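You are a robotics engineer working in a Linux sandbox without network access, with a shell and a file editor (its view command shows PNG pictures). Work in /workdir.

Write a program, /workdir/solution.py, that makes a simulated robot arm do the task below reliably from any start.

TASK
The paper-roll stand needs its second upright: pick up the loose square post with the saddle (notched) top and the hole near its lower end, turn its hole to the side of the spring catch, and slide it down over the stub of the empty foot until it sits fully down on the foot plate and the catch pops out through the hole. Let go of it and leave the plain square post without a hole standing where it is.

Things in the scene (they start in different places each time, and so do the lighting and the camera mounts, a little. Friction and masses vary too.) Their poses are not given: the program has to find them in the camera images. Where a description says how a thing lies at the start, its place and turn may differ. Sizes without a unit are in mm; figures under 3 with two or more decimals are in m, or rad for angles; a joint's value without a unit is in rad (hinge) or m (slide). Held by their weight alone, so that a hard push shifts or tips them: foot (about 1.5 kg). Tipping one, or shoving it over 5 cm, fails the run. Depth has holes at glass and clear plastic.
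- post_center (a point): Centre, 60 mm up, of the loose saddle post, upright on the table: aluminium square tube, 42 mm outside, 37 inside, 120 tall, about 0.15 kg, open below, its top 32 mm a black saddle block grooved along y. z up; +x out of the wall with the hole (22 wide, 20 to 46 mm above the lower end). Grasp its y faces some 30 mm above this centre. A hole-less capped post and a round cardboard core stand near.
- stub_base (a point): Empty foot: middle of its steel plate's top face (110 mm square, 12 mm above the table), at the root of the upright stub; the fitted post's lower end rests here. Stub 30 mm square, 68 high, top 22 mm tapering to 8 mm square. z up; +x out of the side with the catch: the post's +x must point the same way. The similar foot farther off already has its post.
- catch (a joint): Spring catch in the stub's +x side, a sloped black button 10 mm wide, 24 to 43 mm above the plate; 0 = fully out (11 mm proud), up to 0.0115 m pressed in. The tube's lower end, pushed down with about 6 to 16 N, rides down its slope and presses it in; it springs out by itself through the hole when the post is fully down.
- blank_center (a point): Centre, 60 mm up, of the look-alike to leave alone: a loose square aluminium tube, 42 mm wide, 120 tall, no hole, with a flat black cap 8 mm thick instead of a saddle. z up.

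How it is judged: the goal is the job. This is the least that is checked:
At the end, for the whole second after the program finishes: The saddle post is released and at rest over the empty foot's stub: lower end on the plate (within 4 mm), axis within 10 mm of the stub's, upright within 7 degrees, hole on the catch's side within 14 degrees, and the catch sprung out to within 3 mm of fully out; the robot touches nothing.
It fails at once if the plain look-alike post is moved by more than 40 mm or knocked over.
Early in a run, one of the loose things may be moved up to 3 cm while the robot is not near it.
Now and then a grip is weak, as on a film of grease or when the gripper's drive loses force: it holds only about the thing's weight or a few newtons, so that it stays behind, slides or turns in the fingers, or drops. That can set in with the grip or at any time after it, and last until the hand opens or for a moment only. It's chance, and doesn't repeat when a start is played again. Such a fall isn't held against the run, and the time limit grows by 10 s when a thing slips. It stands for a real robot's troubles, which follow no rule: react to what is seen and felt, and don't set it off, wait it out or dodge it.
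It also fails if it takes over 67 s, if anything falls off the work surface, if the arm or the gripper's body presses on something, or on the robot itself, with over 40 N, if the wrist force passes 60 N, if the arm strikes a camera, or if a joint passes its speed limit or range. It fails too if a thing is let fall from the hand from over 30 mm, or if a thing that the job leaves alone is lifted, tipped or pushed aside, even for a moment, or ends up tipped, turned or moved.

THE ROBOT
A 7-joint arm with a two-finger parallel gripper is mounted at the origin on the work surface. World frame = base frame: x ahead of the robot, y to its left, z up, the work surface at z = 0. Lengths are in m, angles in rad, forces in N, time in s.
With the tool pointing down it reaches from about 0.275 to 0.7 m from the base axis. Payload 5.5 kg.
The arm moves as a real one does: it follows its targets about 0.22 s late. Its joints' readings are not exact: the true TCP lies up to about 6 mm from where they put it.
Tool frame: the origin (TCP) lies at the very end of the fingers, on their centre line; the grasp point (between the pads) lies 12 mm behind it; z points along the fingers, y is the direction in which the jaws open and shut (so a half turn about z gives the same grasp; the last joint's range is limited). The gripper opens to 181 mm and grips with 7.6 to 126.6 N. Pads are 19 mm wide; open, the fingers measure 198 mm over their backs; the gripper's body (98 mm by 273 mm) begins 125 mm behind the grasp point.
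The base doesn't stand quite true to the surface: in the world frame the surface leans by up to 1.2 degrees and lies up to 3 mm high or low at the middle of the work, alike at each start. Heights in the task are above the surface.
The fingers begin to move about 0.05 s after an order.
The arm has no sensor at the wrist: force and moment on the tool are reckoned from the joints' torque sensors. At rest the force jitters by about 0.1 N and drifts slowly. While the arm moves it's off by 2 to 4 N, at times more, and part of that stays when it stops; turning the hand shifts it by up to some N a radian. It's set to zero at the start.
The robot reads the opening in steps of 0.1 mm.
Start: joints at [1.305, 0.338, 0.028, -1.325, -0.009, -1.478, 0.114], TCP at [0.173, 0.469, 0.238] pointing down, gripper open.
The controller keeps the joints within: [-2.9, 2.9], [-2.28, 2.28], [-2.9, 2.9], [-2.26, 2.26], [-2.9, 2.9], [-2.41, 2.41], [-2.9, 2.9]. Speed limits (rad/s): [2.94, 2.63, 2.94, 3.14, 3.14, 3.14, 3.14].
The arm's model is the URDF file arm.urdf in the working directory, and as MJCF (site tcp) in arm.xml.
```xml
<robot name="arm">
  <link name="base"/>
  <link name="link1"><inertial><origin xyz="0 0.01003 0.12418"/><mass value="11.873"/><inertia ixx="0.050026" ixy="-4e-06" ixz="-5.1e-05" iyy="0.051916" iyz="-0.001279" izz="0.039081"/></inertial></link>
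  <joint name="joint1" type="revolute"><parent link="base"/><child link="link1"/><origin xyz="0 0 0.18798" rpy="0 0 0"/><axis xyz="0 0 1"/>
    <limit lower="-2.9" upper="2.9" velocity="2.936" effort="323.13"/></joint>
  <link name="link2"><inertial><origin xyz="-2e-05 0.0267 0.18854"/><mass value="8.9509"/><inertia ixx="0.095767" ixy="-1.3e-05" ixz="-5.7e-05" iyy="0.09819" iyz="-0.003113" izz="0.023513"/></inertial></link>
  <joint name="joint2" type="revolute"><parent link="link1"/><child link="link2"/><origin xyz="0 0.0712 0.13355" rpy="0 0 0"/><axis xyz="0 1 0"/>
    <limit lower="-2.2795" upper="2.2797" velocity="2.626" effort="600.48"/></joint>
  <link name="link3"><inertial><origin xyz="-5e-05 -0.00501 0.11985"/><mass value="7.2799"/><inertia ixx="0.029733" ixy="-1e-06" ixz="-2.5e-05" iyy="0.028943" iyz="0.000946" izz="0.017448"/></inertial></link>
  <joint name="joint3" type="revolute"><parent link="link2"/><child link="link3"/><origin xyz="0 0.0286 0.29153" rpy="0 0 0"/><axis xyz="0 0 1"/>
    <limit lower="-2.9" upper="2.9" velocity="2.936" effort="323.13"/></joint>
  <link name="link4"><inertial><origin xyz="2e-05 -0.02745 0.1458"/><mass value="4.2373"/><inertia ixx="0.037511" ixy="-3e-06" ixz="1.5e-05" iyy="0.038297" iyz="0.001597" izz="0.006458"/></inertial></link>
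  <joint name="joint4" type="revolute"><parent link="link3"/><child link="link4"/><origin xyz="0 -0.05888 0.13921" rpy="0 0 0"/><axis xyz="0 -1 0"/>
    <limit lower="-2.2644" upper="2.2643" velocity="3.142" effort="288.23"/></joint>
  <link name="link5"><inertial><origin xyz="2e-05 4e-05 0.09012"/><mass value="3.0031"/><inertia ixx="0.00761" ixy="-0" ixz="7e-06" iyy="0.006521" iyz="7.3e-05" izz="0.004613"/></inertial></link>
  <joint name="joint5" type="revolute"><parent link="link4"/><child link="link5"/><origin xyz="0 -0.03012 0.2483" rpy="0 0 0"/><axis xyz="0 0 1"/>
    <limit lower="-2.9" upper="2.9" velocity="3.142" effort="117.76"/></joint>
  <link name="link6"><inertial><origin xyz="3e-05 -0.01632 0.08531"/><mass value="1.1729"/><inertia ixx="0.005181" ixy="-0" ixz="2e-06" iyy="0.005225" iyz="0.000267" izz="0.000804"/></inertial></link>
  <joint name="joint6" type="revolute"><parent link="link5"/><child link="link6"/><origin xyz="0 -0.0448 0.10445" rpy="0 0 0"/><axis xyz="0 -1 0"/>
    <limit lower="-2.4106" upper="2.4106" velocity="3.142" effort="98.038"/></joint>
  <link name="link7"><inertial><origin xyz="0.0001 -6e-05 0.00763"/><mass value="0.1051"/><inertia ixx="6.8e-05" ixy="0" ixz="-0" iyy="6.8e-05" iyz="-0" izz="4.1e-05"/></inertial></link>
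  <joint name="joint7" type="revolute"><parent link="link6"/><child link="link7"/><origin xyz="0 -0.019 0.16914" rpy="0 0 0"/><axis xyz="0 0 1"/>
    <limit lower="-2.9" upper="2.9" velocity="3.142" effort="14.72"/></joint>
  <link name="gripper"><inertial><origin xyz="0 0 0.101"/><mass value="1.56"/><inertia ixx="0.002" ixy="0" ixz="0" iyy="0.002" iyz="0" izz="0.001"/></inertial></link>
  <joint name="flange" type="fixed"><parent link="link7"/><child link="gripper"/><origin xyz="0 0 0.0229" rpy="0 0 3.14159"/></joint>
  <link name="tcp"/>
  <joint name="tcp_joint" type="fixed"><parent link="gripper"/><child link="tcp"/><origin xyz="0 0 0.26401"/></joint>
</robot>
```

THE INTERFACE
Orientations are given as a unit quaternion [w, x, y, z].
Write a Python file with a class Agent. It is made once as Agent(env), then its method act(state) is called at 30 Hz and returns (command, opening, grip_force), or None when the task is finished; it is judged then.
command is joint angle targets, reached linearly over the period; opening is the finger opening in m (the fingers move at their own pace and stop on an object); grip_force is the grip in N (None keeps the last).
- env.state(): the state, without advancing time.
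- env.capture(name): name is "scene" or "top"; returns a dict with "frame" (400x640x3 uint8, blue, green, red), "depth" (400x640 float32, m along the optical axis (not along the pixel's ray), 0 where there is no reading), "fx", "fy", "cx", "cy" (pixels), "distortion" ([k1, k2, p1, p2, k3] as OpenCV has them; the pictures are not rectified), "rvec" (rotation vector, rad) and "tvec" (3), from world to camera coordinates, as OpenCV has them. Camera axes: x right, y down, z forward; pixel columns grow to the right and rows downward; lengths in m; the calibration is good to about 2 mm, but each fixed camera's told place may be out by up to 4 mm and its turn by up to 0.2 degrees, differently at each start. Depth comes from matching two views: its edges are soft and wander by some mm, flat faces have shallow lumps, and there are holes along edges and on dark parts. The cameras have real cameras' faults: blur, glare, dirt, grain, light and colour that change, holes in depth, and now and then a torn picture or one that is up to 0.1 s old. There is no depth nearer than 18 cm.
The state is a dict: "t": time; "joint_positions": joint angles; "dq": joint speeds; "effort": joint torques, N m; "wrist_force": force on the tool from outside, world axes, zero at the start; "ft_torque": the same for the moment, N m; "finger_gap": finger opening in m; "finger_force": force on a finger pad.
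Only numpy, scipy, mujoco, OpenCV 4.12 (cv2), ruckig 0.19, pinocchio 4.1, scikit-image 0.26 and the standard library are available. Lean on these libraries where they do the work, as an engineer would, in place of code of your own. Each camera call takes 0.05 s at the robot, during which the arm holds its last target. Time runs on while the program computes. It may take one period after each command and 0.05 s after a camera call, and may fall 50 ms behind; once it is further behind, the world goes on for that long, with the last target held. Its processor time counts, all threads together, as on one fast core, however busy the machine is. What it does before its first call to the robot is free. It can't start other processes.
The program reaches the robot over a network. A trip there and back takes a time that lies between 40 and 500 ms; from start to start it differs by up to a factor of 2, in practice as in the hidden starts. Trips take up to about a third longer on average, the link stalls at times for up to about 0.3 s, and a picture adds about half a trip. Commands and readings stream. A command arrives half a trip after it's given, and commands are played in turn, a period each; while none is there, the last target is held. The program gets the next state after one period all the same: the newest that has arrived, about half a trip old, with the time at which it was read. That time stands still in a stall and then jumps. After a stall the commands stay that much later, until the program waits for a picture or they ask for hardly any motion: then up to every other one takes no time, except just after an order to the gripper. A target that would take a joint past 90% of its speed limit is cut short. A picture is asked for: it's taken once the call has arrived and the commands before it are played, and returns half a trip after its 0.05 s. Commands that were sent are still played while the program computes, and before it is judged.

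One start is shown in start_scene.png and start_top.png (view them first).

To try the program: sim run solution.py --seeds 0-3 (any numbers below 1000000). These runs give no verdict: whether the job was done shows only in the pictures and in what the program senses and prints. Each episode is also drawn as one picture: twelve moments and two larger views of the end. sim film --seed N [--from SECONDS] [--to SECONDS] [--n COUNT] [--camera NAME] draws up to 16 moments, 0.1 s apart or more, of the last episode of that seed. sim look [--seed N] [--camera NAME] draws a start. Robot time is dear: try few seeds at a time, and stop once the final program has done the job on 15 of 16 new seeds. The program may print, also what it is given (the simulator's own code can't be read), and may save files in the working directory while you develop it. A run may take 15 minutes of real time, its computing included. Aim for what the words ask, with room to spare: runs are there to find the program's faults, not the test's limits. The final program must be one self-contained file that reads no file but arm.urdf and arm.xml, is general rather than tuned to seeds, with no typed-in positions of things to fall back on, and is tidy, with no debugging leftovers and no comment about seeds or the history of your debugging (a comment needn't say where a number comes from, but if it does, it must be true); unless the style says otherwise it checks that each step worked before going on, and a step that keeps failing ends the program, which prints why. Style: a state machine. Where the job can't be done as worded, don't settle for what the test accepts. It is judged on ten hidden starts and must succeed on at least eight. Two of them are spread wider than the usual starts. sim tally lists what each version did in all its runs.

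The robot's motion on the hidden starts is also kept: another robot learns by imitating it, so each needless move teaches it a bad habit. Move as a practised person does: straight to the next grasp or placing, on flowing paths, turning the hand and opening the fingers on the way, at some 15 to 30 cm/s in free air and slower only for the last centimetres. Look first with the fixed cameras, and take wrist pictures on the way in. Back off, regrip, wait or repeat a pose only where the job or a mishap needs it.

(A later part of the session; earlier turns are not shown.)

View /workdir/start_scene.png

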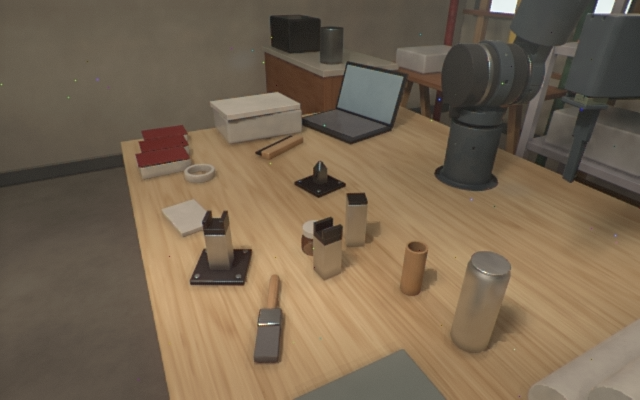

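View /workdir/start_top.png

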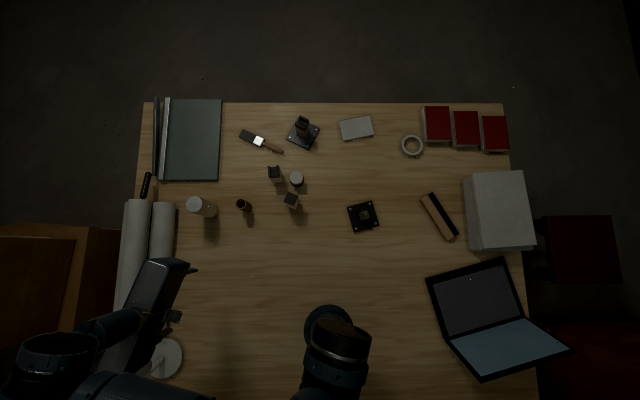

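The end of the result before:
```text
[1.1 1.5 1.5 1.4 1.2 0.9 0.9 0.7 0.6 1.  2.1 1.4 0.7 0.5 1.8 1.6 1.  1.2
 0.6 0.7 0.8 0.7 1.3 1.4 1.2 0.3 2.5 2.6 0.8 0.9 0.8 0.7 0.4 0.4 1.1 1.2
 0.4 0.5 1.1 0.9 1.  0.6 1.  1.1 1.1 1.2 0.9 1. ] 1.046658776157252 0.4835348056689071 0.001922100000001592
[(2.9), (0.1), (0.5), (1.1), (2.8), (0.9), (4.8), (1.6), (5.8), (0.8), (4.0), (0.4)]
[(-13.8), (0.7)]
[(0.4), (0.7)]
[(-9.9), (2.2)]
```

```bash
cd /workdir; python - <<'E'
import re
s=open('solution.py').read()
def cut(a,b,new=''):
    global s
    i=s.index(a); j=s.index(b,i) if b else len(s); s=s[:i]+new+s[j:]
def rep(a,b):
    global s
    assert s.count(a)==1,a
    s=s.replace(a,b)
cut('def saddle_edge(','def find_fallen(')
rep('SADDLE_BOTTOM, GROOVE_HALF, GROOVE_FLOOR = 0.088, 0.012, 0.102','GROOVE_HALF, GROOVE_FLOOR = 0.012, 0.102')
rep('insert -> check -> release','insert -> release')
rep('and regrip, recover,','and recover,')
rep('''PRESS_DEPTH = 0.0012    # how far the post is ordered past the face it is to rest on
SEAT_TOLERANCE = 0.0025
BLOCKED_FORCE = 28.0
''','''PRESS_DEPTH = 0.0008    # how far the post is ordered past the face it is to rest on
SEAT_TOLERANCE = 0.0035
TOUCH_FORCE, BLOCKED_FORCE = 5.0, 27.0
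RELEASE_OPENING = 0.066
''')
rep('''BODY_OUTLINE = (np.array(list(product((-0.06, 0.06), (-0.12, -0.04, 0.04, 0.12), (0.125, 0.26)))),
                0.04)
''','''POST_OUTLINE = np.array(list(product((-POST_HALF, POST_HALF), (-POST_HALF, POST_HALF),
                                     (0, POST_HEIGHT / 2, POST_HEIGHT))))
BODY_OUTLINE = np.array(list(product((-0.07, 0, 0.07), (-0.12, -0.04, 0.04, 0.12),
                                     (0.13, 0.2, 0.28))))


def hand_parts(gap, margin):
    """The fingers and the gripper's body, as Skyline.floor takes them."""
    side = (gap + FINGER_THICKNESS) / 2
    fingers = np.array(list(product([0], (-side, side), np.linspace(0, 0.12, 5))))
    return [(fingers, margin), (BODY_OUTLINE, 0.04)]
''')
cut('    def sweep(self','    def rise_to','''    def sweep(self, start, goal, held):
        """The path between two poses over the things on the surface."""
        things = self.clutter
        if held is not None:
            parts = [*hand_parts(2 * POST_HALF, 0.04), (held.outer(POST_OUTLINE), 0.04)]
        else:
            parts = hand_parts(self.opening, 0.05)
            if self.post is not None:
                things = np.vstack([things, self.post.outer(POST_OUTLINE)])
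        skyline = Skyline(things - self.hand_error)
        return arc(start, goal, lambda pose: skyline.floor(pose, parts) + PASS_GAP,
                   self.arm.ceiling)

    def sweep_to(self, goal):
        """Sweep to a pose; False if the post slips out of the fingers on the way."""
        return (yield from self.follow(self.sweep(self.pose, goal, self.held),
                                       lambda: self.held is not None and not self.gripping()))

    def set_down(self, goal, free_height):
        """Lower the held post until it is felt to rest; False if it is stopped well short."""
        rest = self.state["wrist_force"][Z]
        path = drop_in(self.pose, goal, PRESS, free_height)
        free = yield from self.follow_guarded(path, BLOCKED_FORCE)
        for _ in range(2):
            if not free:
                return self.pose[Z] < goal[Z] + 0.012
            yield from self.arrive(lambda: self.state["wrist_force"][Z] - rest > TOUCH_FORCE)
            if self.state["wrist_force"][Z] - rest > TOUCH_FORCE:
                break
            free = yield from self.follow_guarded(
                line(self.pose, self.pose + vertical(-0.0015), PRESS), BLOCKED_FORCE)
        return True

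    def arrive(self, touching):
        """Wait until the readings show the hand at its height, or touching just short of it."""
        for _ in range(round(1.2 / DT)):
            short = self.arm.hand(self.state["joint_positions"]).p[Z] - self.pose[Z]
            if short < (0.003 if touching() else 0.0004):
                return
            yield self.command()

''')
rep("self.opening, self.held = 2 * POST_HALF + 0.024, None","self.opening, self.held = max(self.opening, RELEASE_OPENING), None")
cut('    def refit_post','    def note_clutter','''    def refit_post(self, view, guess, shape=saddle_distance, spin=(Z,)):
        """The post near where it should be, or None. It counts as plumb unless it clearly leans."""
        points = view.around(guess.p, 0.12, max(guess.p[Z] - 0.03, 2 * PLATE_TOP), 1)
        inner = guess.inner(points)
        points = points[(np.hypot(inner[:, X], inner[:, Y]) < 0.045)
                        & (inner[:, Z] < POST_HEIGHT + 0.006)
                        & ((foot_distance(self.foot.inner(points)) > 0.005)
                           | (np.abs(saddle_distance(inner)) < 0.003))]
        post, cost, _ = fit(shape, [points], Frame(guess.p, rotation(guess.yaw)), spin)
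        leaning, leaning_cost, _ = fit(shape, [points], guess, (X, Y, *spin))
        if leaning.R[Z, Z] < np.cos(0.05) and leaning_cost < 0.75 * cost:
            post, cost = leaning, leaning_cost
        on_head = np.abs(saddle_distance(between(post.inner(points), GROOVE_FLOOR, 1))) < 0.003
        return post if cost < GOOD_FIT and on_head.sum() >= 10 else None

    def sight_held_post(self, view, hand):
        """Measure how the raised post sits in the fingers; False if it isn't found there."""
        expected = hand @ self.held
        seen_hand = Frame(hand.p + self.hand_error, hand.R)
        guess = expected
        for _ in range(2):
            in_hand = seen_hand.inverse() @ guess
            post = self.refit_post(view, guess, lambda points: np.minimum(
                saddle_distance(points), finger_distance(in_hand.outer(points), 2 * POST_HALF)), ())
            if post is None:
                return False
            # The fit can't follow a long slide through the fingers, but the lower end shows it.
            points = view.around(post.p, 0.1, max(post.p[Z] - 0.03, 2 * PLATE_TOP), 1)
            points = post.inner(points[foot_distance(self.foot.inner(points)) > 0.005])
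            on_wall = np.abs(np.abs(points[:, :2]).max(axis=1) - POST_HALF) < 0.003
            slide = np.percentile(points[on_wall, Z], 2) - 0.002
            if abs(slide) < 0.005:
                break
            guess = post = Frame(post.outer((0, 0, slide)), post.R)
        self.post = expected
        self.track_post(post, view)
        self.held = hand.inverse() @ self.post
        return True

    def note_grip(self):
        """Reckon where the post sits in the fingers, whose flat pads have squared it up."""
        held = hand_frame(self.pose).inverse() @ self.post
        across = max((held.R[:, X], held.R[:, Y]), key=lambda axis: abs(axis[Y]))
        square = Rotation.align_vectors([(0, np.sign(across[Y]), 0)], [across])[0].as_matrix()
        self.held = Frame(held.p, square @ held.R)

''')
rep("for view in views]), 0.02, below)","for view in views]), 0.008, below)")
rep('''        tips = self.post.outer((0, 0, GRASP_HEIGHT)) - self.hand_error
''','''        tips = self.post.outer((0, 0, GRASP_HEIGHT))
        if self.on_stub(self.post):
            # Closing the jaws is to right a leaning post, not to drag the foot under it.
            tips += self.post.R[:, Y] * ((self.foot.p - tips)[:2] @ self.post.R[:2, Y])
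        tips -= self.hand_error
''')
rep('''    # The states of a run without mishap.
''','''    def free_spot(self, skyline):
        """The bare spot nearest the post that the scene camera sees and the arm reaches easily."""
        radii, bearings = np.meshgrid(np.arange(0.42, 0.58, 0.02), np.arange(-0.8, 0.8, 0.04))
        spots = np.column_stack([(radii * np.cos(bearings)).ravel(),
                                 (radii * np.sin(bearings)).ravel(), np.zeros(radii.size)])
        free = (skyline.highest(spots, 0.05) == 0) & (skyline.highest(spots, 0.11) < 0.03)
        for share in np.arange(0.04, 0.4, 0.02):
            sight = spots + share * (self.cameras["scene"].frame.p - spots)
            free &= skyline.highest(sight, 0.03) < sight[:, Z] + 0.02
        if not free.any():
            raise Failure("there is no free spot to stand the post on")
        return min(spots[free], key=lambda spot: horizontal_distance(spot, self.post.p))

    def plan_stand_up(self):
        """Choose (opening, pick pose, place pose) for the post that lies on its side.

        The hand leans towards the saddle to pick the post up, and the other way once it stands.
        Where no such grasp is possible, it is picked from above and laid down across the reach.
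        """
        skyline = Skyline(self.clutter - self.hand_error)
        spot = self.free_spot(skyline)
        axis = self.post.R[:, Z]
        heading, lean = np.arctan2(axis[Y], axis[X]), np.arccos(axis[Z])
        tips = self.post.outer((0, 0, POST_HEIGHT / 2)) - self.hand_error
        across_reach = np.arctan2(spot[Y], spot[X]) + np.pi / 2

        def clear(pose, gap):
            return skyline.floor(pose, hand_parts(gap, 0.012)) < pose[Z] - 0.006

        for tilt, gap, side in product((0.8, 0.95, 0.6, 0.0), (0.085, 0.066, 0.056), (1, -1)):
            wanted = np.array([*tips, heading + (side < 0) * np.pi, side * tilt, 0])
            for pick in self.nearest_turn(wanted, 2 * np.pi) if clear(wanted, gap) else ():
                held = hand_frame(pick).inverse() @ self.post
                path = self.sweep(self.pose, pick, None)
                q = self.arm.try_out(path, self.q)
                pitch = side * (tilt - lean if tilt else np.pi / 2 - lean)
                yaws = pick[YAW] + wrap(across_reach - pick[YAW], np.pi) + np.array(
                    [0, -0.4, 0.4, -np.pi, np.pi])
                for yaw in yaws if q is not None else ():
                    turn = rotation(yaw, pitch)
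                    end = spot + (0, 0, 0.035 if tilt else POST_HALF + 0.02)
                    along = (0, 0, 0) if tilt else (0, 0, POST_HEIGHT / 2)
                    place = self.arm.reach(
                        np.array([*(end - turn @ held.outer(along)), yaw, pitch, 0]))
                    if (place is not None and clear(place + vertical(-0.02), RELEASE_OPENING)
                            and self.arm.try_out(self.sweep(pick, place, held), q) is not None):
                        return gap, pick, place
        raise Failure("the fallen post lies where the hand can't take it")

    # The states of a run without mishap.
''')
rep('''    def can_follow(self, path, q):
''','''    def try_out(self, path, q):
        """The joint angles at the end of a path, or None if the arm can't follow it."""
''')
rep('''                return False
        return True

    def ceiling''','''                return None
        return q

    def ceiling''')
rep("        yield from self.follow(self.sweep(goal))\n","        yield from self.sweep_to(goal)\n")
rep("self.follow(self.sweep(goal), lambda: not self.gripping())","self.sweep_to(goal)")
rep("self.follow(self.sweep(self.home))","self.sweep_to(self.home)")
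rep('''        self.held = hand_frame(self.pose).inverse() @ self.post
        if self.on_stub''','''        self.note_grip()
        if self.on_stub''')
cut('''        path = drop_in(self.pose, goal, PRESS, max(''','    def release','''        if not (yield from self.set_down(goal, max(self.post.p[Z] - STUB_TOP, 0.002))):
            self.report("the post caught on its way down")
            return self.carry
        self.post = hand_frame(self.pose) @ self.held
        return self.release

''')
cut('    def release(self)',None,'''    def release(self):
        """Let go, lift the fingers clear and confirm that the post is seated."""
        yield from self.open_fingers()
        yield from self.rise_to(CATCH_TOP + POST_HEIGHT + LOOK_GAP)
        view, _ = yield from self.look()
        post = self.post_on_stub(view)
        if post is None:
            self.report("the post isn't seen on the stub")
            return self.recover
        self.track_post(post, view)
        if not self.seated(self.post):
            self.report(f"the post is {1000 * (post.p[Z] - PLATE_TOP):.0f} mm above the plate")
            return self.approach
        self.report("the post is seated, its hole at the catch")
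        return None

    # The states that deal with mishaps.

    def recover(self):
        """Open the hand, lift it clear and look for the post from there."""
        if self.held is not None:
            self.post = hand_frame(self.pose) @ self.held
        yield from self.open_fingers()
        near_foot = horizontal_distance(self.pose, self.foot.p) < 0.1
        yield from self.rise_to(POST_HEIGHT + PASS_GAP + (TAPER_START if near_foot else 0))
        view, hand = yield from self.look()
        post = self.post_on_stub(view) if near_foot else None
        if post is None:
            self.hole_votes = 0
            post = self.standing_post([view], hand.p[Z] - 0.008)
        if post is None:
            return self.withdraw
        self.track_post(post, view)
        return self.release if self.seated(self.post) else self.approach

    def withdraw(self):
        """Take the arm back out of both cameras' way."""
        self.post, self.hole_votes = None, 0
        yield from self.sweep_to(self.home)
        yield from self.hold(SETTLE_TIME)
        return self.survey

    def stand_up(self):
        """Pick up the post that has fallen over and stand it on a free spot."""
        self.report("the post has fallen over")
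        self.opening = 0.085
        self.opening, pick, place = self.plan_stand_up()
        above = pick + vertical(2 * POST_HALF)
        yield from self.sweep_to(above)
        if not ((yield from self.follow_guarded(line(above, pick, PRESS), 15))
                and (yield from self.close_fingers())):
            self.report("the fingers didn't get a firm hold")
            return self.recover
        self.note_grip()
        if not (yield from self.sweep_to(place)):
            self.report("the post slipped out of the fingers")
            return self.recover
        if (hand_frame(place) @ self.held).R[Z, Z] > 0.5:
            view, hand = yield from self.look()
            self.sight_held_post(view, hand)
            post = hand @ self.held
            goal = self.pose_holding(Frame((*post.p[:2], -PRESS_DEPTH), rotation(post.yaw)))
        else:
            goal = place + vertical(pick[Z] - place[Z] - self.post.outer(
                (0, 0, POST_HEIGHT / 2))[Z] + POST_HALF)
        yield from self.set_down(goal, 0.015)
        return self.recover
''')
rep('''    def sight_held_post''','''    def post_on_stub(self, view):
        """The post wherever it rests on the stub, seated or hung up, or None."""
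        points = view.around(self.foot.p, 0.06, STUB_TOP + 0.01, self.pose[Z] - 0.006)
        groups = clusters(points)
        if not groups:
            return None
        group = max(groups, key=len)
        height = max(np.percentile(group[:, Z], 97) - POST_HEIGHT + 0.002, PLATE_TOP)
        guess = self.over_stub(height, self.post.yaw)
        # A post that hangs on the catch may lean far, so its whole side is matched first.
        leaning = fit(capped_distance, [group], guess, (X, Y), ())[0]
        post = self.refit_post(view, leaning)
        return post and self.refit_post(view, post)

    def sight_held_post''')
rep("skyline = Skyline(things - self.hand_error)","skyline = Skyline(things - self.hand_error)")
rep("self.hand_error = fingers.p - hand.p","self.hand_error = (fingers.p - hand.p) * (1, 1, 0)")
open('solution.py','w').write(s)
E
sed -i "s/ check release regrip / release /; s/'check','regrip'/'insert'/" dev/wrap.py; sim run dev/wrap.py --seeds 0,4-10 | grep -v drawn
```

```text
seed 0: ran (14.52 s, 0.29 s of it while the program computed)
  peaks (forces smoothed over 0.04 s; joint_speed as a share of its limit): {'wrist_N': 32.37, 'joint_speed': 0.58}
  printed:
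    /workdir/logs/154192_16617.pkl
      survey 0.0-0.7 post [434.4, 154.2, -0.8, -81.8, -0.0] foot [484.1, -198.2, 0.0, 16.3] votes 1.0 herr [0. 0.] held None F [-0. -0. -0.] q37 [0.03 0.11] op 0.181
      align 3.3-3.9 post [434.1, 154.0, 0.4, -81.8, -0.0] foot [484.1, -198.2, 0.0, 16.3] votes 2.0 herr [-4.4  3. ] held None F [-1. -9. -2.] q37 [0.   1.89] op 0.096
      aim 8.5-9.1 post [485.4, -189.6, 100.1, 16.4, -0.0] foot [483.6, -198.5, 0.0, 16.3] votes 3.0 herr [-4.4  3. ] held [-0.5, 3.8, -74.7, -0.0, 0.1] F [ 1. -3. -2.] q37 [ 0.   -0.54] op 0.0
      insert 9.1-11.4 post [483.6, -198.5, 11.2, 16.3, 0.0] foot [483.6, -198.5, 0.0, 16.3] votes 3.0 herr [-4.4  3. ] held [-0.5, 3.8, -74.7, -0.0, 0.1] F [-0.  2. 30.] q37 [ 0.   -0.56] op 0.0
     13.1 s: the post is seated, its hole at the catch
      release 11.4-13.1 post [484.0, -198.9, 11.7, 17.4, -0.0] foot [483.6, -198.5, 0.0, 16.3] votes 3.0 herr [-4.4  3. ] held None F [ 4. -2. -1.] q37 [ 0.   -0.56] op 0.066
seed 4: ran (13.24 s, 0.21 s of it while the program computed)
  peaks (forces smoothed over 0.04 s; joint_speed as a share of its limit): {'wrist_N': 31.16, 'joint_speed': 0.26}
  printed:
    /workdir/logs/154192_16619.pkl
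      survey 0.0-0.7 post [410.2, 348.4, -0.9, 87.6, -0.0] foot [498.2, -118.8, 0.0, 21.3] votes 1.0 herr [0. 0.] held None F [ 0.  0. -0.] q37 [0.03 0.11] op 0.181
      align 2.6-3.2 post [410.4, 348.6, -0.2, 87.5, -0.0] foot [498.2, -118.8, 0.0, 21.3] votes 2.0 herr [-1.6  5.3] held None F [2. 0. 1.] q37 [ 0.   -0.73] op 0.096
      aim 7.4-8.0 post [496.0, -114.0, 97.3, 21.4, -0.0] foot [498.2, -119.1, 0.0, 21.3] votes 3.0 herr [-1.6  5.3] held [4.1, 6.8, -77.5, -0.0, 0.1] F [ 3.  5. -3.] q37 [ 0.   -0.49] op 0.0
      insert 8.0-10.2 post [498.2, -119.1, 11.2, 21.3, 0.0] foot [498.2, -119.1, 0.0, 21.3] votes 3.0 herr [-1.6  5.3] held [4.1, 6.8, -77.5, -0.0, 0.1] F [1. 4. 4.] q37 [ 0.  -0.5] op 0.0
     11.8 s: the post is seated, its hole at the catch
      release 10.2-11.8 post [499.3, -120.1, 12.7, 21.0, -0.0] foot [498.2, -119.1, 0.0, 21.3] votes 3.0 herr [-1.6  5.3] held None F [ 3.  3. -1.] q37 [ 0.  -0.5] op 0.066
seed 5: ran (16.02 s, 0.33 s of it while the program computed)
  peaks (forces smoothed over 0.04 s; joint_speed as a share of its limit): {'wrist_N': 37.5, 'joint_speed': 0.29}
  printed:
    /workdir/logs/154191_16620.pkl
      survey 0.0-1.0 post [502.1, 127.4, 0.0, 97.1, -0.0] foot [536.1, -171.0, 0.0, -4.9] votes 0 herr [0. 0.] held None F [ 0.  0. -0.] q37 [0.03 0.11] op 0.181
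      align 3.8-4.6 post [521.5, 113.8, 0.1, 94.3, -0.0] foot [536.1, -171.0, 0.0, -4.9] votes 1.0 herr [1.3 5.4] held None F [ 3. -4.  2.] q37 [-0.    1.81] op 0.078
      aim 9.4-10.2 post [537.9, -164.1, 101.1, -4.8, -0.0] foot [536.0, -171.4, 0.0, -4.9] votes 1.0 herr [1.3 5.4] held [-5.9, -4.8, -73.6, 180.0, 0.1] F [ 2. -4. -2.] q37 [-0.6   2.79] op 0.0
      insert 10.2-12.7 post [536.0, -171.4, 11.2, -4.9, -0.0] foot [536.0, -171.4, 0.0, -4.9] votes 1.0 herr [1.3 5.4] held [-5.9, -4.8, -73.6, 180.0, 0.1] F [ 2.  3. 36.] q37 [-0.6   2.73] op 0.0
     14.6 s: the post is seated, its hole at the catch
      release 12.7-14.6 post [537.4, -170.2, 12.7, -5.8, -0.0] foot [536.0, -171.4, 0.0, -4.9] votes 1.0 herr [1.3 5.4] held None F [-0. -3. -1.] q37 [-0.6   2.78] op 0.066
seed 6: ran (13.71 s, 0.23 s of it while the program computed)
  peaks (forces smoothed over 0.04 s; joint_speed as a share of its limit): {'wrist_N': 21.09, 'joint_speed': 0.64}
  printed:
    /workdir/logs/154192_16623.pkl
      survey 0.0-0.8 post [436.1, 197.4, -0.2, -150.9, -0.0] foot [667.5, -68.1, 0.0, -13.2] votes 1.0 herr [0. 0.] held None F [0. 0. 0.] q37 [0.03 0.11] op 0.181
      align 3.1-3.8 post [436.6, 196.5, -0.2, -151.1, -0.0] foot [667.5, -68.1, 0.0, -13.2] votes 2.0 herr [1.6 5.2] held None F [ 0. -2. -0.] q37 [0.   0.04] op 0.096
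      aim 8.3-9.0 post [676.3, -58.7, 98.8, -13.2, -0.0] foot [667.5, -68.2, 0.0, -13.2] votes 2.0 herr [1.6 5.2] held [-2.6, -7.6, -76.1, 180.0, 0.0] F [-5. -1. -1.] q37 [ 0.3  -2.83] op 0.0
      insert 9.0-11.2 post [667.5, -68.2, 11.2, -13.2, -0.0] foot [667.5, -68.2, 0.0, -13.2] votes 2.0 herr [1.6 5.2] held [-2.6, -7.6, -76.1, 180.0, 0.0] F [-2. -2. 13.] q37 [ 0.3  -2.81] op 0.0
    Stopped: the hand's path leaves the arm's reach.
seed 7: ran (15.48 s, 0.19 s of it while the program computed)
  peaks (forces smoothed over 0.04 s; joint_speed as a share of its limit): {'wrist_N': 36.5, 'joint_speed': 0.21}
  printed:
    /workdir/logs/154303_17466.pkl
      survey 0.0-0.8 post [484.5, 204.3, -2.0, 47.0, -0.0] foot [580.1, -295.6, 0.0, 22.6] votes 0 herr [0. 0.] held None F [ 0.  0. -0.] q37 [0.03 0.11] op 0.181
      align 3.2-3.9 post [483.9, 204.2, -2.1, 46.2, -0.0] foot [580.1, -295.6, 0.0, 22.6] votes 0 herr [-1.3  6.8] held None F [-1. -1. -1.] q37 [-0.   -0.31] op 0.096
      aim 9.0-9.7 post [580.6, -292.9, 103.3, 22.7, -0.0] foot [601.9, -284.4, 0.0, 24.0] votes 1.0 herr [-1.3  6.8] held [4.9, 7.6, -71.3, -0.0, 0.0] F [-2. -1.  1.] q37 [ 0.   -0.78] op 0.0
      insert 9.7-12.2 post [601.9, -284.4, 11.2, 24.0, -0.0] foot [601.9, -284.4, 0.0, 24.0] votes 1.0 herr [-1.3  6.8] held [4.9, 7.6, -71.3, -0.0, 0.0] F [ 1.  3. 32.] q37 [ 0.   -0.78] op 0.0
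     14.1 s: the post is seated, its hole at the catch
      release 12.2-14.1 post [604.0, -284.4, 10.8, 24.4, -0.0] foot [601.9, -284.4, 0.0, 24.0] votes 1.0 herr [-1.3  6.8] held None F [ 1. -1. -1.] q37 [ 0.   -0.78] op 0.066
seed 8: ran (15.19 s, 0.27 s of it while the program computed)
  peaks (forces smoothed over 0.04 s; joint_speed as a share of its limit): {'wrist_N': 34.65, 'joint_speed': 0.37}
  printed:
    /workdir/logs/154310_17513.pkl
      survey 0.0-0.8 post [573.2, 226.7, 1.4, 136.4, -0.0] foot [488.2, -85.0, 0.0, -12.2] votes 0 herr [0. 0.] held None F [0. 0. 0.] q37 [0.03 0.11] op 0.181
      align 3.5-4.2 post [589.5, 231.6, 0.7, 135.4, -0.0] foot [488.2, -85.0, 0.0, -12.2] votes 0 herr [2.6 3.8] held None F [-0.  8. -1.] q37 [-0.    1.23] op 0.068
      aim 8.7-9.4 post [494.1, -85.3, 98.7, 8.4, -0.0] foot [488.7, -84.9, 0.0, -12.2] votes 1.0 herr [2.6 3.8] held [4.6, 3.0, -75.8, -0.0, 0.0] F [ 0.  4. -1.] q37 [ 0.  -0.2] op 0.0
      insert 9.4-12.0 post [488.7, -84.9, 11.2, -12.2, -0.0] foot [488.7, -84.9, 0.0, -12.2] votes 1.0 herr [2.6 3.8] held [4.6, 3.0, -75.8, -0.0, 0.0] F [ 6.  5. 33.] q37 [0.   0.17] op 0.0
     13.8 s: the post is seated, its hole at the catch
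      release 12.0-13.8 post [491.7, -84.5, 11.1, -10.3, -0.0] foot [488.7, -84.9, 0.0, -12.2] votes 1.0 herr [2.6 3.8] held None F [-1.  7. -0.] q37 [0.   0.17] op 0.066
seed 9: ran (18.77 s, 0.38 s of it while the program computed)
  peaks (forces smoothed over 0.04 s; joint_speed as a share of its limit): {'wrist_N': 29.73, 'joint_speed': 0.54}
  printed:
    /workdir/logs/154316_17593.pkl
      survey 0.0-0.7 post [518.9, 16.4, -0.1, -26.4, -0.0] foot [658.4, -189.9, 0.0, 10.5] votes 0 herr [0. 0.] held None F [-0.  0. -0.] q37 [0.03 0.11] op 0.181
      align 3.8-4.4 post [502.5, 37.4, 1.0, -24.2, -0.0] foot [658.4, -189.9, 0.0, 10.5] votes 0 herr [0.  5.2] held None F [-3.  1. -1.] q37 [0.   0.61] op 0.096
      9.1 s: turning the hole to the catch
      aim 8.5-9.1 post [665.7, -186.2, 99.2, -158.9, -0.0] foot [658.4, -190.1, 0.0, 10.5] votes 1.0 herr [0.  5.2] held [5.3, 5.7, -76.6, 180.0, -0.1] F [-1. -1. -3.] q37 [ 0.   -0.56] op 0.0
      aim 11.9-12.5 post [658.6, -179.4, 91.7, 10.5, -0.0] foot [658.5, -190.7, 0.0, 10.5] votes 2.0 herr [0.  5.2] held [2.9, -5.7, -81.0, -180.0, -0.1] F [-3.  1. -2.] q37 [-0.    2.78] op 0.0
      insert 12.5-15.7 post [658.5, -190.7, 11.2, 10.5, -0.0] foot [658.5, -190.7, 0.0, 10.5] votes 2.0 herr [0.  5.2] held [2.9, -5.7, -81.0, -180.0, -0.1] F [-4.  8. 29.] q37 [-0.    2.76] op 0.0
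     17.4 s: the post is seated, its hole at the catch
      release 15.7-17.4 post [660.9, -189.7, 9.8, 11.5, -0.0] foot [658.5, -190.7, 0.0, 10.5] votes 2.0 herr [0.  5.2] held None F [-2.  1. -2.] q37 [-0.    2.76] op 0.066
seed 10: ran (17.28 s, 0.18 s of it while the program computed)
  peaks (forces smoothed over 0.04 s; joint_speed as a share of its limit): {'wrist_N': 14.81, 'joint_speed': 0.5}
  printed:
    /workdir/logs/154326_17724.pkl
      survey 0.0-0.9 post [534.3, 101.0, -0.6, 31.4, -0.0] foot [554.7, -157.3, 0.0, -14.9] votes 0 herr [0. 0.] held None F [ 0. -0. -0.] q37 [0.03 0.11] op 0.181
      align 3.8-4.6 post [534.5, 100.2, -0.3, 32.4, -0.0] foot [554.7, -157.3, 0.0, -14.9] votes 0 herr [-0.1  5.4] held None F [-0.  0.  0.] q37 [ 0.   -0.25] op 0.096
      9.4 s: turning the hole to the catch
      aim 8.6-9.4 post [555.6, -157.6, 98.7, -164.8, -0.0] foot [542.3, -146.3, 0.0, -17.5] votes 1.0 herr [-0.1  5.4] held [3.1, 4.2, -75.9, 180.0, -0.0] F [ 1. -1. -4.] q37 [ 0.   -0.44] op 0.0
      aim 11.7-12.5 post [547.0, -139.9, 93.7, -17.6, -0.0] foot [542.1, -146.3, 0.0, -17.5] votes 1.0 herr [-0.1  5.4] held [0.4, -3.7, -78.2, -180.0, -0.1] F [ 1. -4. -1.] q37 [ 0.45 -2.82] op 0.0
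      insert 12.5-14.8 post [542.1, -146.3, 11.2, -17.5, -0.0] foot [542.1, -146.3, 0.0, -17.5] votes 1.0 herr [-0.1  5.4] held [0.4, -3.7, -78.2, -180.0, -0.1] F [0. 1. 5.] q37 [ 0.45 -2.8 ] op 0.0
    Stopped: the hand's path leaves the arm's reach.
8 run
```

```bash
cd /workdir; cat > dev/t7.py <<'E'
import glob,sys
from log import *
for f in sorted(glob.glob('logs/*.pkl')):
    L=read(f); shots=[e for e in L if e[0]=='shot']; cams=[S.Camera(e[2]) for e in shots[:2]]
    arm=S.Arm(); arm.surface=S.plane_frame((cams[0].plane+cams[1].plane)/2)
    i=next((i for i,e in enumerate(L) if e[0]=='st' and e[1]=='insert'),None)
    if i is None: continue
    sh=[e for e in L[:i] if e[0]=='shot'][-1]; hand=arm.hand(sh[3]['joint_positions']); v=S.View(cams[0],sh[2])
    sts=[e[2] for e in L[i:] if e[0]=='st']; zs=np.array([arm.hand(s['joint_positions']).p[2] for s in sts]); Fz=np.array([s['wrist_force'][2] for s in sts])-sts[0]['wrist_force'][2]
    k=np.nonzero((Fz>7)&(zs<.1))[0]; seat=zs[k[0]] if len(k) else np.nan
    true=hand.p[2]-seat+.012
    g=S.Frame(hand.p+[0,.005,-.078],hand.R); pts=v.around(g.p,.04,.084,.2)
    g=S.fit(S.capped_distance,[S.between(pts,.11,.165)],g,(),(0,1))[0]
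    loc=g.inner(pts); w=loc[np.abs(np.abs(loc[:,:2]).max(1)-.021)<.003][:,2]+g.p[2]
    pts=v.around(g.p,.045,.084,g.p[2]+.126)
    zf=[S.fit(lambda p:np.minimum(S.saddle_distance(p),S.finger_distance(p-[0,0,.078],.042)),[pts],S.Frame(g.p+[0,0,d],g.R),())[0].p[2] for d in(0,.006,-.006)]
    print(f[5:],'seat %.1f'%(seat*1e3),'mech',round((g.p[2]-true)*1e3,1),'fit',np.round((np.array(zf)-true)*1e3,1),'pct',np.round((np.percentile(w,[.5,2,5])-true)*1e3,1),'catchF %.0f'%Fz[(zs>.1)&(zs<.135)].max())
E
python dev/t7.py
```

```text
151882_12194.pkl seat 92.7 mech 2.7 fit [1.9 1.9 1.9] pct [ 6.4  8.8 12.1] catchF 38
151882_12196.pkl seat 92.0 mech 2.0 fit [-0.3 -0.3 -0.4] pct [ 3.8  6.6 10.3] catchF 9
151882_12198.pkl seat 90.5 mech 0.5 fit [0.6 5.6 0.2] pct [ 0.1  6.3 11.2] catchF 9
151882_12200.pkl seat 91.7 mech 1.7 fit [ 0.6  5.6 -0.1] pct [ 5.3  8.4 11.1] catchF 10
154191_16620.pkl seat 91.5 mech 1.5 fit [1.6 5.5 1.7] pct [ 4.   8.7 11.4] catchF 8
154192_16617.pkl seat 91.2 mech 1.2 fit [-0.4  3.7 -0.6] pct [3.7 6.7 9.7] catchF 9
154192_16619.pkl seat 90.7 mech 0.7 fit [1.1 1.1 0.8] pct [3.2 5.6 8.5] catchF 10
154192_16623.pkl seat 88.8 mech -1.2 fit [0.7 0.7 0.7] pct [1.3 3.7 6. ] catchF 8
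154303_17466.pkl seat 87.3 mech -2.7 fit [-0.2 -0.  -0.5] pct [-1.4  4.   7.7] catchF 7
154310_17513.pkl seat 92.1 mech 2.1 fit [1.  4.1 1. ] pct [2.8 5.4 9.5] catchF 8
154316_17593.pkl seat 95.9 mech 5.9 fit [ 3.5  3.4 -2.5] pct [3.4 5.2 9. ] catchF 7
154326_17724.pkl seat 90.1 mech 0.1 fit [-0.   0.3 -0.8] pct [-4.7  1.1  5.1] catchF 8
```

```bash
cd /workdir; cat > dev/ed.py <<'E'
class Ed:
    def __enter__(e): e.s=open('/workdir/solution.py').read(); return e
    def __exit__(e,t,*a):
        if t is None: open('/workdir/solution.py','w').write(e.s)
    def rep(e,a,b):
        assert e.s.count(a)==1,(e.s.count(a),a); e.s=e.s.replace(a,b)
    def cut(e,a,b,new=''):
        i=e.s.index(a); j=e.s.index(b,i) if b else len(e.s); e.s=e.s[:i]+new+e.s[j:]
E
PYTHONPATH=dev python - <<'E'
from ed import Ed
with Ed() as e:
    e.rep("2.41, 2.9]) - 0.06\n","2.41, 2.9])\n")
    e.rep("def solve(self, pose, q):","def solve(self, pose, q, margin=0.01):")
    e.rep("        return q, np.abs(error).max() < 1e-3 and np.all(np.abs(q) <= JOINT_RANGE) and q[3] < -0.1","        in_range = np.all(np.abs(q) <= JOINT_RANGE - margin) and q[3] < -0.1\n        return q, in_range and np.abs(error).max() < 1e-3")
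    e.rep("self.solve(swung, seed)[1]","self.solve(swung, seed, margin=0.1)[1]")
    e.rep("q, self.solve(pose, q)\n","q, self.solve(pose, q, margin=0.03)\n")
    e.rep("goal = self.arm.reach(goal) if not self.arm.solve(goal, self.q)[1] else goal","goal = self.within_range(goal)")
    e.rep("""        goal = self.pose_holding(self.over_stub(PLATE_TOP - PRESS_DEPTH, self.foot.yaw))
        if not self.arm.solve(goal, self.q)[1]:
            goal = self.arm.reach(goal)
        if goal is None:
            raise Failure("the foot is out of reach")
""","""        seat = self.over_stub(PLATE_TOP - PRESS_DEPTH, self.foot.yaw)
        goal = self.within_range(self.pose_holding(seat))
        if goal is None:
            return self.carry
""")
    e.rep("    def pose_holding(",'''    def within_range(self, pose):
        """A pose near the present one, with the elbow swung anew only if it must be, or None."""
        return pose if self.arm.solve(pose, self.q, margin=0.06)[1] else self.arm.reach(pose)

    def pose_holding(''')
    e.rep("""2) - 0.002
            if abs(slide) < 0.005:""","""2) - RIM_EROSION
            if abs(slide) < 0.007:""")
    e.rep("PRESS_DEPTH = 0.0008","PRESS_DEPTH = 0.0005")
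    e.rep("GOOD_FIT = 0.6 ","RIM_EROSION = 0.006     # soft depth edges hide this much of a raised post's lower end\nGOOD_FIT = 0.6 ")
E
cat > dev/r.sh <<'E'
sim run ${2:-dev/wrap.py} --seeds $1 > logs/last.txt; cat logs/last.txt >> logs/all.txt; grep -v -e drawn -e printed: logs/last.txt | sed 's/peaks (.*): //; s/, -\?0.0\]/]/g; s/held None //' | cut -c1-230
E
bash dev/r.sh 6,10,24-33
```

```text
seed 6: ran (13.99 s, 0.17 s of it while the program computed)
  {'wrist_N': 16.17, 'joint_speed': 0.62}
    /workdir/logs/154991_24128.pkl
      survey 0.0-0.7 post [436.1, 197.4, -0.4, -150.9] foot [667.5, -68.1, 0.0, -12.9] votes 1.0 herr [0. 0.] F [-0.  0. -0.] q37 [0.03 0.11] op 0.181
      align 3.1-3.7 post [436.5, 196.6, -0.7, -150.0] foot [667.5, -68.1, 0.0, -12.9] votes 2.0 herr [2.1 5.7] F [ 1. -2.  0.] q37 [0.   0.04] op 0.096
      aim 8.0-8.7 post [677.4, -58.5, 92.8, -13.0] foot [667.9, -67.9, 0.0, -12.9] votes 2.0 herr [2.1 5.7] held [-1.7, -7.8, -82.8, -180.0, 0.2] F [-6. -0. -1.] q37 [ 0.45 -2.78] op 0.0
      insert 8.7-10.9 post [667.9, -67.9, 11.5, -12.9] foot [667.9, -67.9, 0.0, -12.9] votes 2.0 herr [2.1 5.7] held [-1.7, -7.8, -82.8, -180.0, 0.2] F [-5. -1.  7.] q37 [ 0.45 -2.76] op 0.0
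     12.6 s: the post is seated, its hole at the catch
      release 10.9-12.6 post [671.5, -67.5, 11.8, -15.7] foot [667.9, -67.9, 0.0, -12.9] votes 2.0 herr [2.1 5.7] F [-4. -3.  2.] q37 [ 0.45 -2.8 ] op 0.066
seed 10: ran (18.79 s, 0.21 s of it while the program computed)
  {'wrist_N': 22.44, 'joint_speed': 0.49}
    /workdir/logs/154991_24132.pkl
      survey 0.0-0.9 post [534.3, 101.0, -0.6, 31.4] foot [554.7, -157.3, 0.0, -14.9] votes 0 herr [0. 0.] F [ 0. -0. -0.] q37 [0.03 0.11] op 0.181
      align 3.8-4.6 post [533.9, 101.1, -1.2, 31.4] foot [554.7, -157.3, 0.0, -14.9] votes 0 herr [-0.6  5. ] F [-1.  1. -0.] q37 [ 0.   -0.25] op 0.096
      9.3 s: turning the hole to the catch
      aim 8.5-9.3 post [556.3, -157.1, 98.5, -164.8] foot [541.4, -146.3, 0.0, -16.7] votes 1.0 herr [-0.6  5. ] held [3.1, 4.2, -76.1, 180.0, -0.1] F [-0. -1. -4.] q37 [ 0.   -0.44] op 0.0
      aim 11.6-12.4 post [546.5, -139.5, 94.4, -16.8] foot [541.3, -146.2, 0.0, -16.7] votes 1.0 herr [-0.6  5. ] held [0.0, -4.1, -77.7, -180.0, -0.1] F [ 1. -4. -1.] q37 [ 0.6  -2.79] op 0.0
      insert 12.4-15.4 post [541.3, -146.2, 10.0, -16.7] foot [541.3, -146.2, 0.0, -16.7] votes 1.0 herr [-0.6  5. ] held [0.0, -4.1, -77.7, -180.0, -0.1] F [-1.  1.  5.] q37 [ 0.6  -2.76] op 0.0
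     17.3 s: the post is seated, its hole at the catch
      release 15.4-17.3 post [543.3, -145.5, 11.3, -15.0] foot [541.3, -146.2, 0.0, -16.7] votes 1.0 herr [-0.6  5. ] F [-1. -2. -0.] q37 [ 0.6  -2.81] op 0.066
seed 24: ran (14.73 s, 0.19 s of it while the program computed)
  {'wrist_N': 36.63, 'joint_speed': 0.41}
    /workdir/logs/154992_24130.pkl
      survey 0.0-0.7 post [530.1, 223.8, -0.1, -93.1] foot [419.4, -184.3, 0.0, -21.8] votes 1.0 herr [0. 0.] F [-0. -0. -0.] q37 [0.03 0.11] op 0.181
      align 3.4-4.0 post [529.4, 223.8, -0.1, -92.4] foot [419.4, -184.3, 0.0, -21.8] votes 2.0 herr [-2.2  7.1] F [ 1.  1. -1.] q37 [0.   2.12] op 0.096
      aim 8.9-9.5 post [427.4, -178.6, 98.2, -21.7] foot [419.2, -184.4, 0.0, -21.8] votes 2.0 herr [-2.2  7.1] held [-2.0, 5.4, -76.5, 0.0, 0.1] F [-0.  2. -1.] q37 [0.   0.12] op 0.0
      insert 9.5-11.6 post [419.2, -184.4, 11.5, -21.8] foot [419.2, -184.4, 0.0, -21.8] votes 2.0 herr [-2.2  7.1] held [-2.0, 5.4, -76.5, 0.0, 0.1] F [-1.  3.  4.] q37 [0.  0.1] op 0.0
     13.3 s: the post is seated, its hole at the catch
      release 11.6-13.3 post [421.2, -185.2, 10.4, -19.3] foot [419.2, -184.4, 0.0, -21.8] votes 2.0 herr [-2.2  7.1] F [-0.  1.  0.] q37 [0.  0.1] op 0.066
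seed 25: ran (14.15 s, 0.21 s of it while the program computed)
  {'wrist_N': 21.77, 'joint_speed': 0.25}
    /workdir/logs/154991_24133.pkl
      survey 0.0-0.7 post [555.4, -5.8, -1.0, 28.2] foot [628.2, -243.2, 0.0, 5.0] votes 1.0 herr [0. 0.] F [-0. -0. -0.] q37 [0.03 0.11] op 0.181
      align 3.9-4.5 post [555.2, -4.6, 0.1, 29.0] foot [628.2, -243.2, 0.0, 5.0] votes 2.0 herr [-1.7  5. ] F [-2.  1.  4.] q37 [ 0.   -0.39] op 0.096
      aim 8.2-8.8 post [627.4, -243.1, 97.5, 5.1] foot [613.6, -224.3, 0.0, 5.9] votes 3.0 herr [-1.7  5. ] held [-0.5, 5.2, -77.7, -0.0, 0.1] F [-2.  1.  0.] q37 [ 0.   -0.37] op 0.0
      insert 8.8-11.1 post [613.6, -224.3, 11.5, 5.9] foot [613.6, -224.3, 0.0, 5.9] votes 3.0 herr [-1.7  5. ] held [-0.5, 5.2, -77.7, -0.0, 0.1] F [-1.  5. 19.] q37 [ 0.   -0.36] op 0.0
     12.8 s: the post is seated, its hole at the catch
      release 11.1-12.8 post [615.0, -225.1, 12.9, 7.7] foot [613.6, -224.3, 0.0, 5.9] votes 3.0 herr [-1.7  5. ] F [-1.  1.  2.] q37 [ 0.   -0.36] op 0.066
seed 26: ran (13.82 s, 0.19 s of it while the program computed)
  {'wrist_N': 7.98, 'joint_speed': 0.29}
    /workdir/logs/155108_24977.pkl
      survey 0.0-0.6 post [521.0, 152.9, -0.2, 108.5] foot [446.5, -290.1, 0.0, 15.9] votes 1.0 herr [0. 0.] F [-0. -0.  0.] q37 [0.03 0.11] op 0.181
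      align 3.2-3.8 post [493.5, 154.9, 1.2, 110.1] foot [446.5, -290.1, 0.0, 15.9] votes 2.0 herr [ 2.1 10.5] F [ 0.  3. -1.] q37 [ 0.  -1.5] op 0.054
      9.5 s: the post wasn't made out in the fingers; looking again
      aim 8.9-9.5 post [493.5, 154.9, 1.2, 110.1] foot [445.6, -290.3, 0.0, 15.9] votes 2.0 herr [ 2.1 10.5] held [9.1, -5.5, -78.0, -0.0] F [ 1.  1. -3.] q37 [ 0.   -0.73] op 0.0
     10.1 s: the post wasn't made out in the fingers; looking again
      aim 9.5-10.1 post [493.5, 154.9, 1.2, 110.1] foot [446.1, -290.1, 0.0, 15.9] votes 2.0 herr [ 2.1 10.5] held [9.1, -5.5, -78.0, -0.0] F [ 1.  1. -2.] q37 [ 0.   -0.73] op 0.0
     10.7 s: the post wasn't made out in the fingers; looking again
      aim 10.1-10.7 post [493.5, 154.9, 1.2, 110.1] foot [445.3, -290.4, 0.0, 15.9] votes 2.0 herr [ 2.1 10.5] held [9.1, -5.5, -78.0, -0.0] F [ 1.  1. -2.] q37 [ 0.   -0.73] op 0.0
     11.3 s: the post wasn't made out in the fingers; looking again
      aim 10.7-11.3 post [493.5, 154.9, 1.2, 110.1] foot [445.4, -290.4, 0.0, 15.9] votes 2.0 herr [ 2.1 10.5] held [9.1, -5.5, -78.0, -0.0] F [ 1.  2. -2.] q37 [ 0.   -0.73] op 0.0
     11.8 s: the post wasn't made out in the fingers; looking again
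      aim 11.3-11.8 post [493.5, 154.9, 1.2, 110.1] foot [445.8, -289.8, 0.0, 15.9] votes 2.0 herr [ 2.1 10.5] held [9.1, -5.5, -78.0, -0.0] F [ 1.  1. -2.] q37 [ 0.   -0.73] op 0.0
     12.4 s: the post wasn't made out in the fingers; looking again
      aim 11.8-12.4 post [493.5, 154.9, 1.2, 110.1] foot [445.2, -289.5, 0.0, 15.9] votes 2.0 herr [ 2.1 10.5] held [9.1, -5.5, -78.0, -0.0] F [ 1.  1. -2.] q37 [ 0.   -0.73] op 0.0
    Stopped: 'aim' was tried 6 times without success.
seed 27: ran (15.49 s, 0.15 s of it while the program computed)
  {'wrist_N': 13.52, 'joint_speed': 0.41}
    /workdir/logs/155112_25006.pkl
      survey 0.0-0.8 post [350.5, 412.5, 0.9, -25.5] foot [625.0, -278.7, 0.0, 10.4] votes 1.0 herr [0. 0.] F [-0. -0.  0.] q37 [0.03 0.11] op 0.181
      align 2.8-3.5 post [350.2, 412.6, 0.0, -24.9] foot [625.0, -278.7, 0.0, 10.4] votes 2.0 herr [-1.7  5.4] F [-5.  0. -0.] q37 [0.   1.41] op 0.096
      aim 9.0-9.7 post [633.4, -275.0, 99.3, 10.4] foot [624.4, -279.0, 0.0, 10.4] votes 3.0 herr [-1.7  5.4] held [4.2, 6.1, -76.8, -0.0, 0.2] F [-2. -2.  2.] q37 [ 0.   -0.51] op 0.0
      insert 9.7-12.3 post [624.4, -279.0, 11.5, 10.4] foot [624.4, -279.0, 0.0, 10.4] votes 3.0 herr [-1.7  5.4] held [4.2, 6.1, -76.8, -0.0, 0.2] F [-3.  0.  7.] q37 [ 0.   -0.52] op 0.0
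     14.1 s: the post is seated, its hole at the catch
      release 12.3-14.1 post [627.0, -280.0, 14.2, 13.4] foot [624.4, -279.0, 0.0, 10.4] votes 3.0 herr [-1.7  5.4] F [-1. -0. -1.] q37 [ 0.   -0.52] op 0.066
seed 28: ran (16.22 s, 0.29 s of it while the program computed)
  {'wrist_N': 33.68, 'joint_speed': 0.2}
    /workdir/logs/155125_25063.pkl
      survey 0.0-1.0 post [495.4, 356.5, 0.5, 47.2] foot [483.8, -187.5, 0.0, -14.6] votes 1.0 herr [0. 0.] F [-0. -0.  0.] q37 [0.03 0.11] op 0.181
      align 3.3-4.1 post [476.6, 352.8, 0.2, 47.7] foot [483.8, -187.5, 0.0, -14.6] votes 2.0 herr [-2.4  7. ] F [ 1. -0.  1.] q37 [-0.   -0.11] op 0.096
      aim 9.8-10.6 post [479.7, -185.2, 97.1, -14.5] foot [483.8, -187.7, 0.0, -14.6] votes 2.0 herr [-2.4  7. ] held [-1.1, 7.3, -77.4, 0.0] F [-1.  1.  0.] q37 [-0. -0.] op 0.0
      insert 10.6-12.8 post [483.8, -187.7, 11.5, -14.6] foot [483.8, -187.7, 0.0, -14.6] votes 2.0 herr [-2.4  7. ] held [-1.1, 7.3, -77.4, 0.0] F [ 3. -1. 19.] q37 [-0. -0.] op 0.0
     14.8 s: the post is seated, its hole at the catch
      release 12.8-14.8 post [484.7, -187.9, 10.2, -12.8] foot [483.8, -187.7, 0.0, -14.6] votes 2.0 herr [-2.4  7. ] F [-3. -0.  1.] q37 [-0. -0.] op 0.066
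seed 29: ran (14.25 s, 0.29 s of it while the program computed)
  {'wrist_N': 10.68, 'joint_speed': 0.2}
    /workdir/logs/155138_25292.pkl
      survey 0.0-0.6 post [515.5, 216.8, -1.6, 34.5] foot [519.7, -71.1, 0.0, 15.6] votes 1.0 herr [0. 0.] F [ 0. -0. -0.] q37 [0.03 0.11] op 0.181
      align 3.2-3.7 post [543.5, 213.8, -0.9, 34.3] foot [519.7, -71.1, 0.0, 15.6] votes 2.0 herr [1.1 3.2] F [ 0. -2.  1.] q37 [ 0.  -0.1] op 0.096
      aim 8.4-9.0 post [520.8, -70.2, 96.9, 15.6] foot [520.2, -70.8, 0.0, 15.6] votes 3.0 herr [1.1 3.2] held [3.6, 2.2, -77.7, -0.0] F [ 1. -3. -1.] q37 [ 0.   -0.29] op 0.0
      insert 9.0-11.2 post [520.2, -70.8, 11.5, 15.6] foot [520.2, -70.8, 0.0, 15.6] votes 3.0 herr [1.1 3.2] held [3.6, 2.2, -77.7, -0.0] F [ 4. -1. 15.] q37 [ 0.   -0.29] op 0.0
     12.9 s: the post is seated, its hole at the catch
      release 11.2-12.9 post [522.2, -70.1, 11.1, 16.9] foot [520.2, -70.8, 0.0, 15.6] votes 3.0 herr [1.1 3.2] F [ 2. -4.  0.] q37 [ 0.   -0.29] op 0.066
seed 30: ran (14.76 s, 0.18 s of it while the program computed)
  {'wrist_N': 15.93, 'joint_speed': 0.57}
    /workdir/logs/155243_26099.pkl
      survey 0.0-0.8 post [387.7, 203.3, -0.6, 163.4] foot [546.3, -159.7, 0.0, 5.9] votes 1.0 herr [0. 0.] F [ 0. -0.  0.] q37 [0.03 0.11] op 0.181
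      align 3.0-3.8 post [387.9, 203.4, -0.0, 163.0] foot [546.3, -159.7, 0.0, 5.9] votes 2.0 herr [-1.8  6.8] F [-2. -2. -0.] q37 [ 0.   -2.24] op 0.096
      aim 8.4-9.1 post [545.0, -148.2, 96.4, 6.0] foot [527.0, -139.0, 0.0, 4.1] votes 3.0 herr [-1.8  6.8] held [3.1, 5.4, -78.1, -0.0, 0.1] F [ 0.  1. -3.] q37 [ 0.   -0.26] op 0.0
      insert 9.1-11.5 post [527.0, -139.0, 11.5, 4.1] foot [527.0, -139.0, 0.0, 4.1] votes 3.0 herr [-1.8  6.8] held [3.1, 5.4, -78.1, -0.0, 0.1] F [1. 1. 6.] q37 [ 0.   -0.22] op 0.0
     13.3 s: the post is seated, its hole at the catch
      release 11.5-13.3 post [528.0, -136.9, 11.6, 4.8] foot [527.0, -139.0, 0.0, 4.1] votes 3.0 herr [-1.8  6.8] F [-0.  0. -2.] q37 [ 0.   -0.22] op 0.066
seed 31: ran (14.58 s, 0.21 s of it while the program computed)
  {'wrist_N': 24.11, 'joint_speed': 0.38}
    /workdir/logs/155263_26386.pkl
      survey 0.0-0.8 post [425.7, 86.9, -0.6, -30.1] foot [604.0, -141.8, 0.0, -9.0] votes 0 herr [0. 0.] F [-0. -0.  0.] q37 [0.03 0.11] op 0.181
      align 3.5-4.2 post [425.7, 86.7, -0.5, -32.3] foot [604.0, -141.8, 0.0, -9.0] votes 0 herr [3. 5.] F [ 1. -4.  0.] q37 [-0.    0.86] op 0.096
      aim 8.0-8.8 post [610.2, -140.0, 98.5, 17.2] foot [613.7, -126.1, 0.0, -7.2] votes 1.0 herr [3. 5.] held [5.8, 5.6, -76.0, -0.0] F [-2. -1. -2.] q37 [ 0.   -0.44] op 0.0
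      insert 8.8-11.3 post [613.7, -126.1, 11.5, -7.2] foot [613.7, -126.1, 0.0, -7.2] votes 1.0 herr [3. 5.] held [5.8, 5.6, -76.0, -0.0] F [ 4.  1. 23.] q37 [0.   0.02] op 0.0
     13.2 s: the post is seated, its hole at the catch
      release 11.3-13.2 post [614.4, -125.2, 11.2, -7.7] foot [613.7, -126.1, 0.0, -7.2] votes 1.0 herr [3. 5.] F [-1. -2.  0.] q37 [0.   0.01] op 0.066
seed 32: ran (18.49 s, 0.33 s of it while the program computed)
  {'wrist_N': 19.15, 'joint_speed': 0.52}
    /workdir/logs/155269_26399.pkl
      survey 0.0-0.8 post [517.4, 354.6, -0.8, 123.8] foot [421.5, -88.4, 0.0, -15.9] votes 0 herr [0. 0.] F [ 0. -0.  0.] q37 [0.03 0.11] op 0.181
      align 3.1-3.8 post [509.9, 326.7, 0.3, 123.8] foot [421.5, -88.4, 0.0, -15.9] votes 0 herr [-4.   3.4] F [-1.  1.  2.] q37 [0.   1.67] op 0.096
      9.4 s: turning the hole to the catch
      aim 8.7-9.4 post [426.9, -82.5, 96.3, -174.7] foot [421.8, -88.5, 0.0, -15.9] votes 1.0 herr [-4.   3.4] held [0.5, 3.5, -78.2, 180.0] F [-2.  0. -1.] q37 [ 0.   -0.14] op 0.0
      aim 11.9-12.6 post [419.2, -83.1, 94.5, -15.9] foot [422.0, -88.9, 0.0, -15.9] votes 1.0 herr [-4.   3.4] held [4.8, -2.0, -79.7, -180.0] F [ 0.  1. -3.] q37 [ 0.75 -2.79] op 0.0
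      insert 12.6-15.3 post [422.0, -88.9, 10.0, -15.9] foot [422.0, -88.9, 0.0, -15.9] votes 1.0 herr [-4.   3.4] held [4.8, -2.0, -79.7, -180.0] F [1. 2. 2.] q37 [ 0.75 -2.73] op 0.0
     17.1 s: the post is seated, its hole at the catch
      release 15.3-17.1 post [424.3, -89.7, 11.8, -14.4] foot [422.0, -88.9, 0.0, -15.9] votes 1.0 herr [-4.   3.4] F [ 2.  0. -0.] q37 [ 0.75 -2.81] op 0.066
seed 33: ran (17.01 s, 0.27 s of it while the program computed)
  {'wrist_N': 17.94, 'joint_speed': 0.25}
    /workdir/logs/155269_26413.pkl
      survey 0.0-1.0 post [458.2, 166.0, -0.6, 90.9] foot [430.9, -174.1, 0.0, 13.4] votes 1.0 herr [0. 0.] F [-0.  0. -0.] q37 [0.03 0.11] op 0.181
      align 3.5-4.3 post [466.1, 179.5, -1.0, 89.5] foot [430.9, -174.1, 0.0, 13.4] votes 2.0 herr [-4.1  3.4] F [ 1. -1.  1.] q37 [-0.   -1.12] op 0.096
      aim 9.2-10.0 post [426.9, -176.3, 94.3, 13.4] foot [430.5, -174.8, 0.0, 13.4] votes 2.0 herr [-4.1  3.4] held [-1.7, 2.9, -80.3, -0.0] F [-1.  1. -1.] q37 [-0.   -0.49] op 0.0
      insert 10.0-13.6 post [430.5, -174.8, 8.5, 13.4] foot [430.5, -174.8, 0.0, 13.4] votes 2.0 herr [-4.1  3.4] held [-1.7, 2.9, -80.3, -0.0] F [ 0. -1. -0.] q37 [-0.   -0.48] op 0.0
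     15.5 s: the post is seated, its hole at the catch
      release 13.6-15.5 post [431.9, -173.7, 11.6, 16.1] foot [430.5, -174.8, 0.0, 13.4] votes 2.0 herr [-4.1  3.4] F [ 0. -1.  0.] q37 [-0.   -0.48] op 0.066
12 run
```

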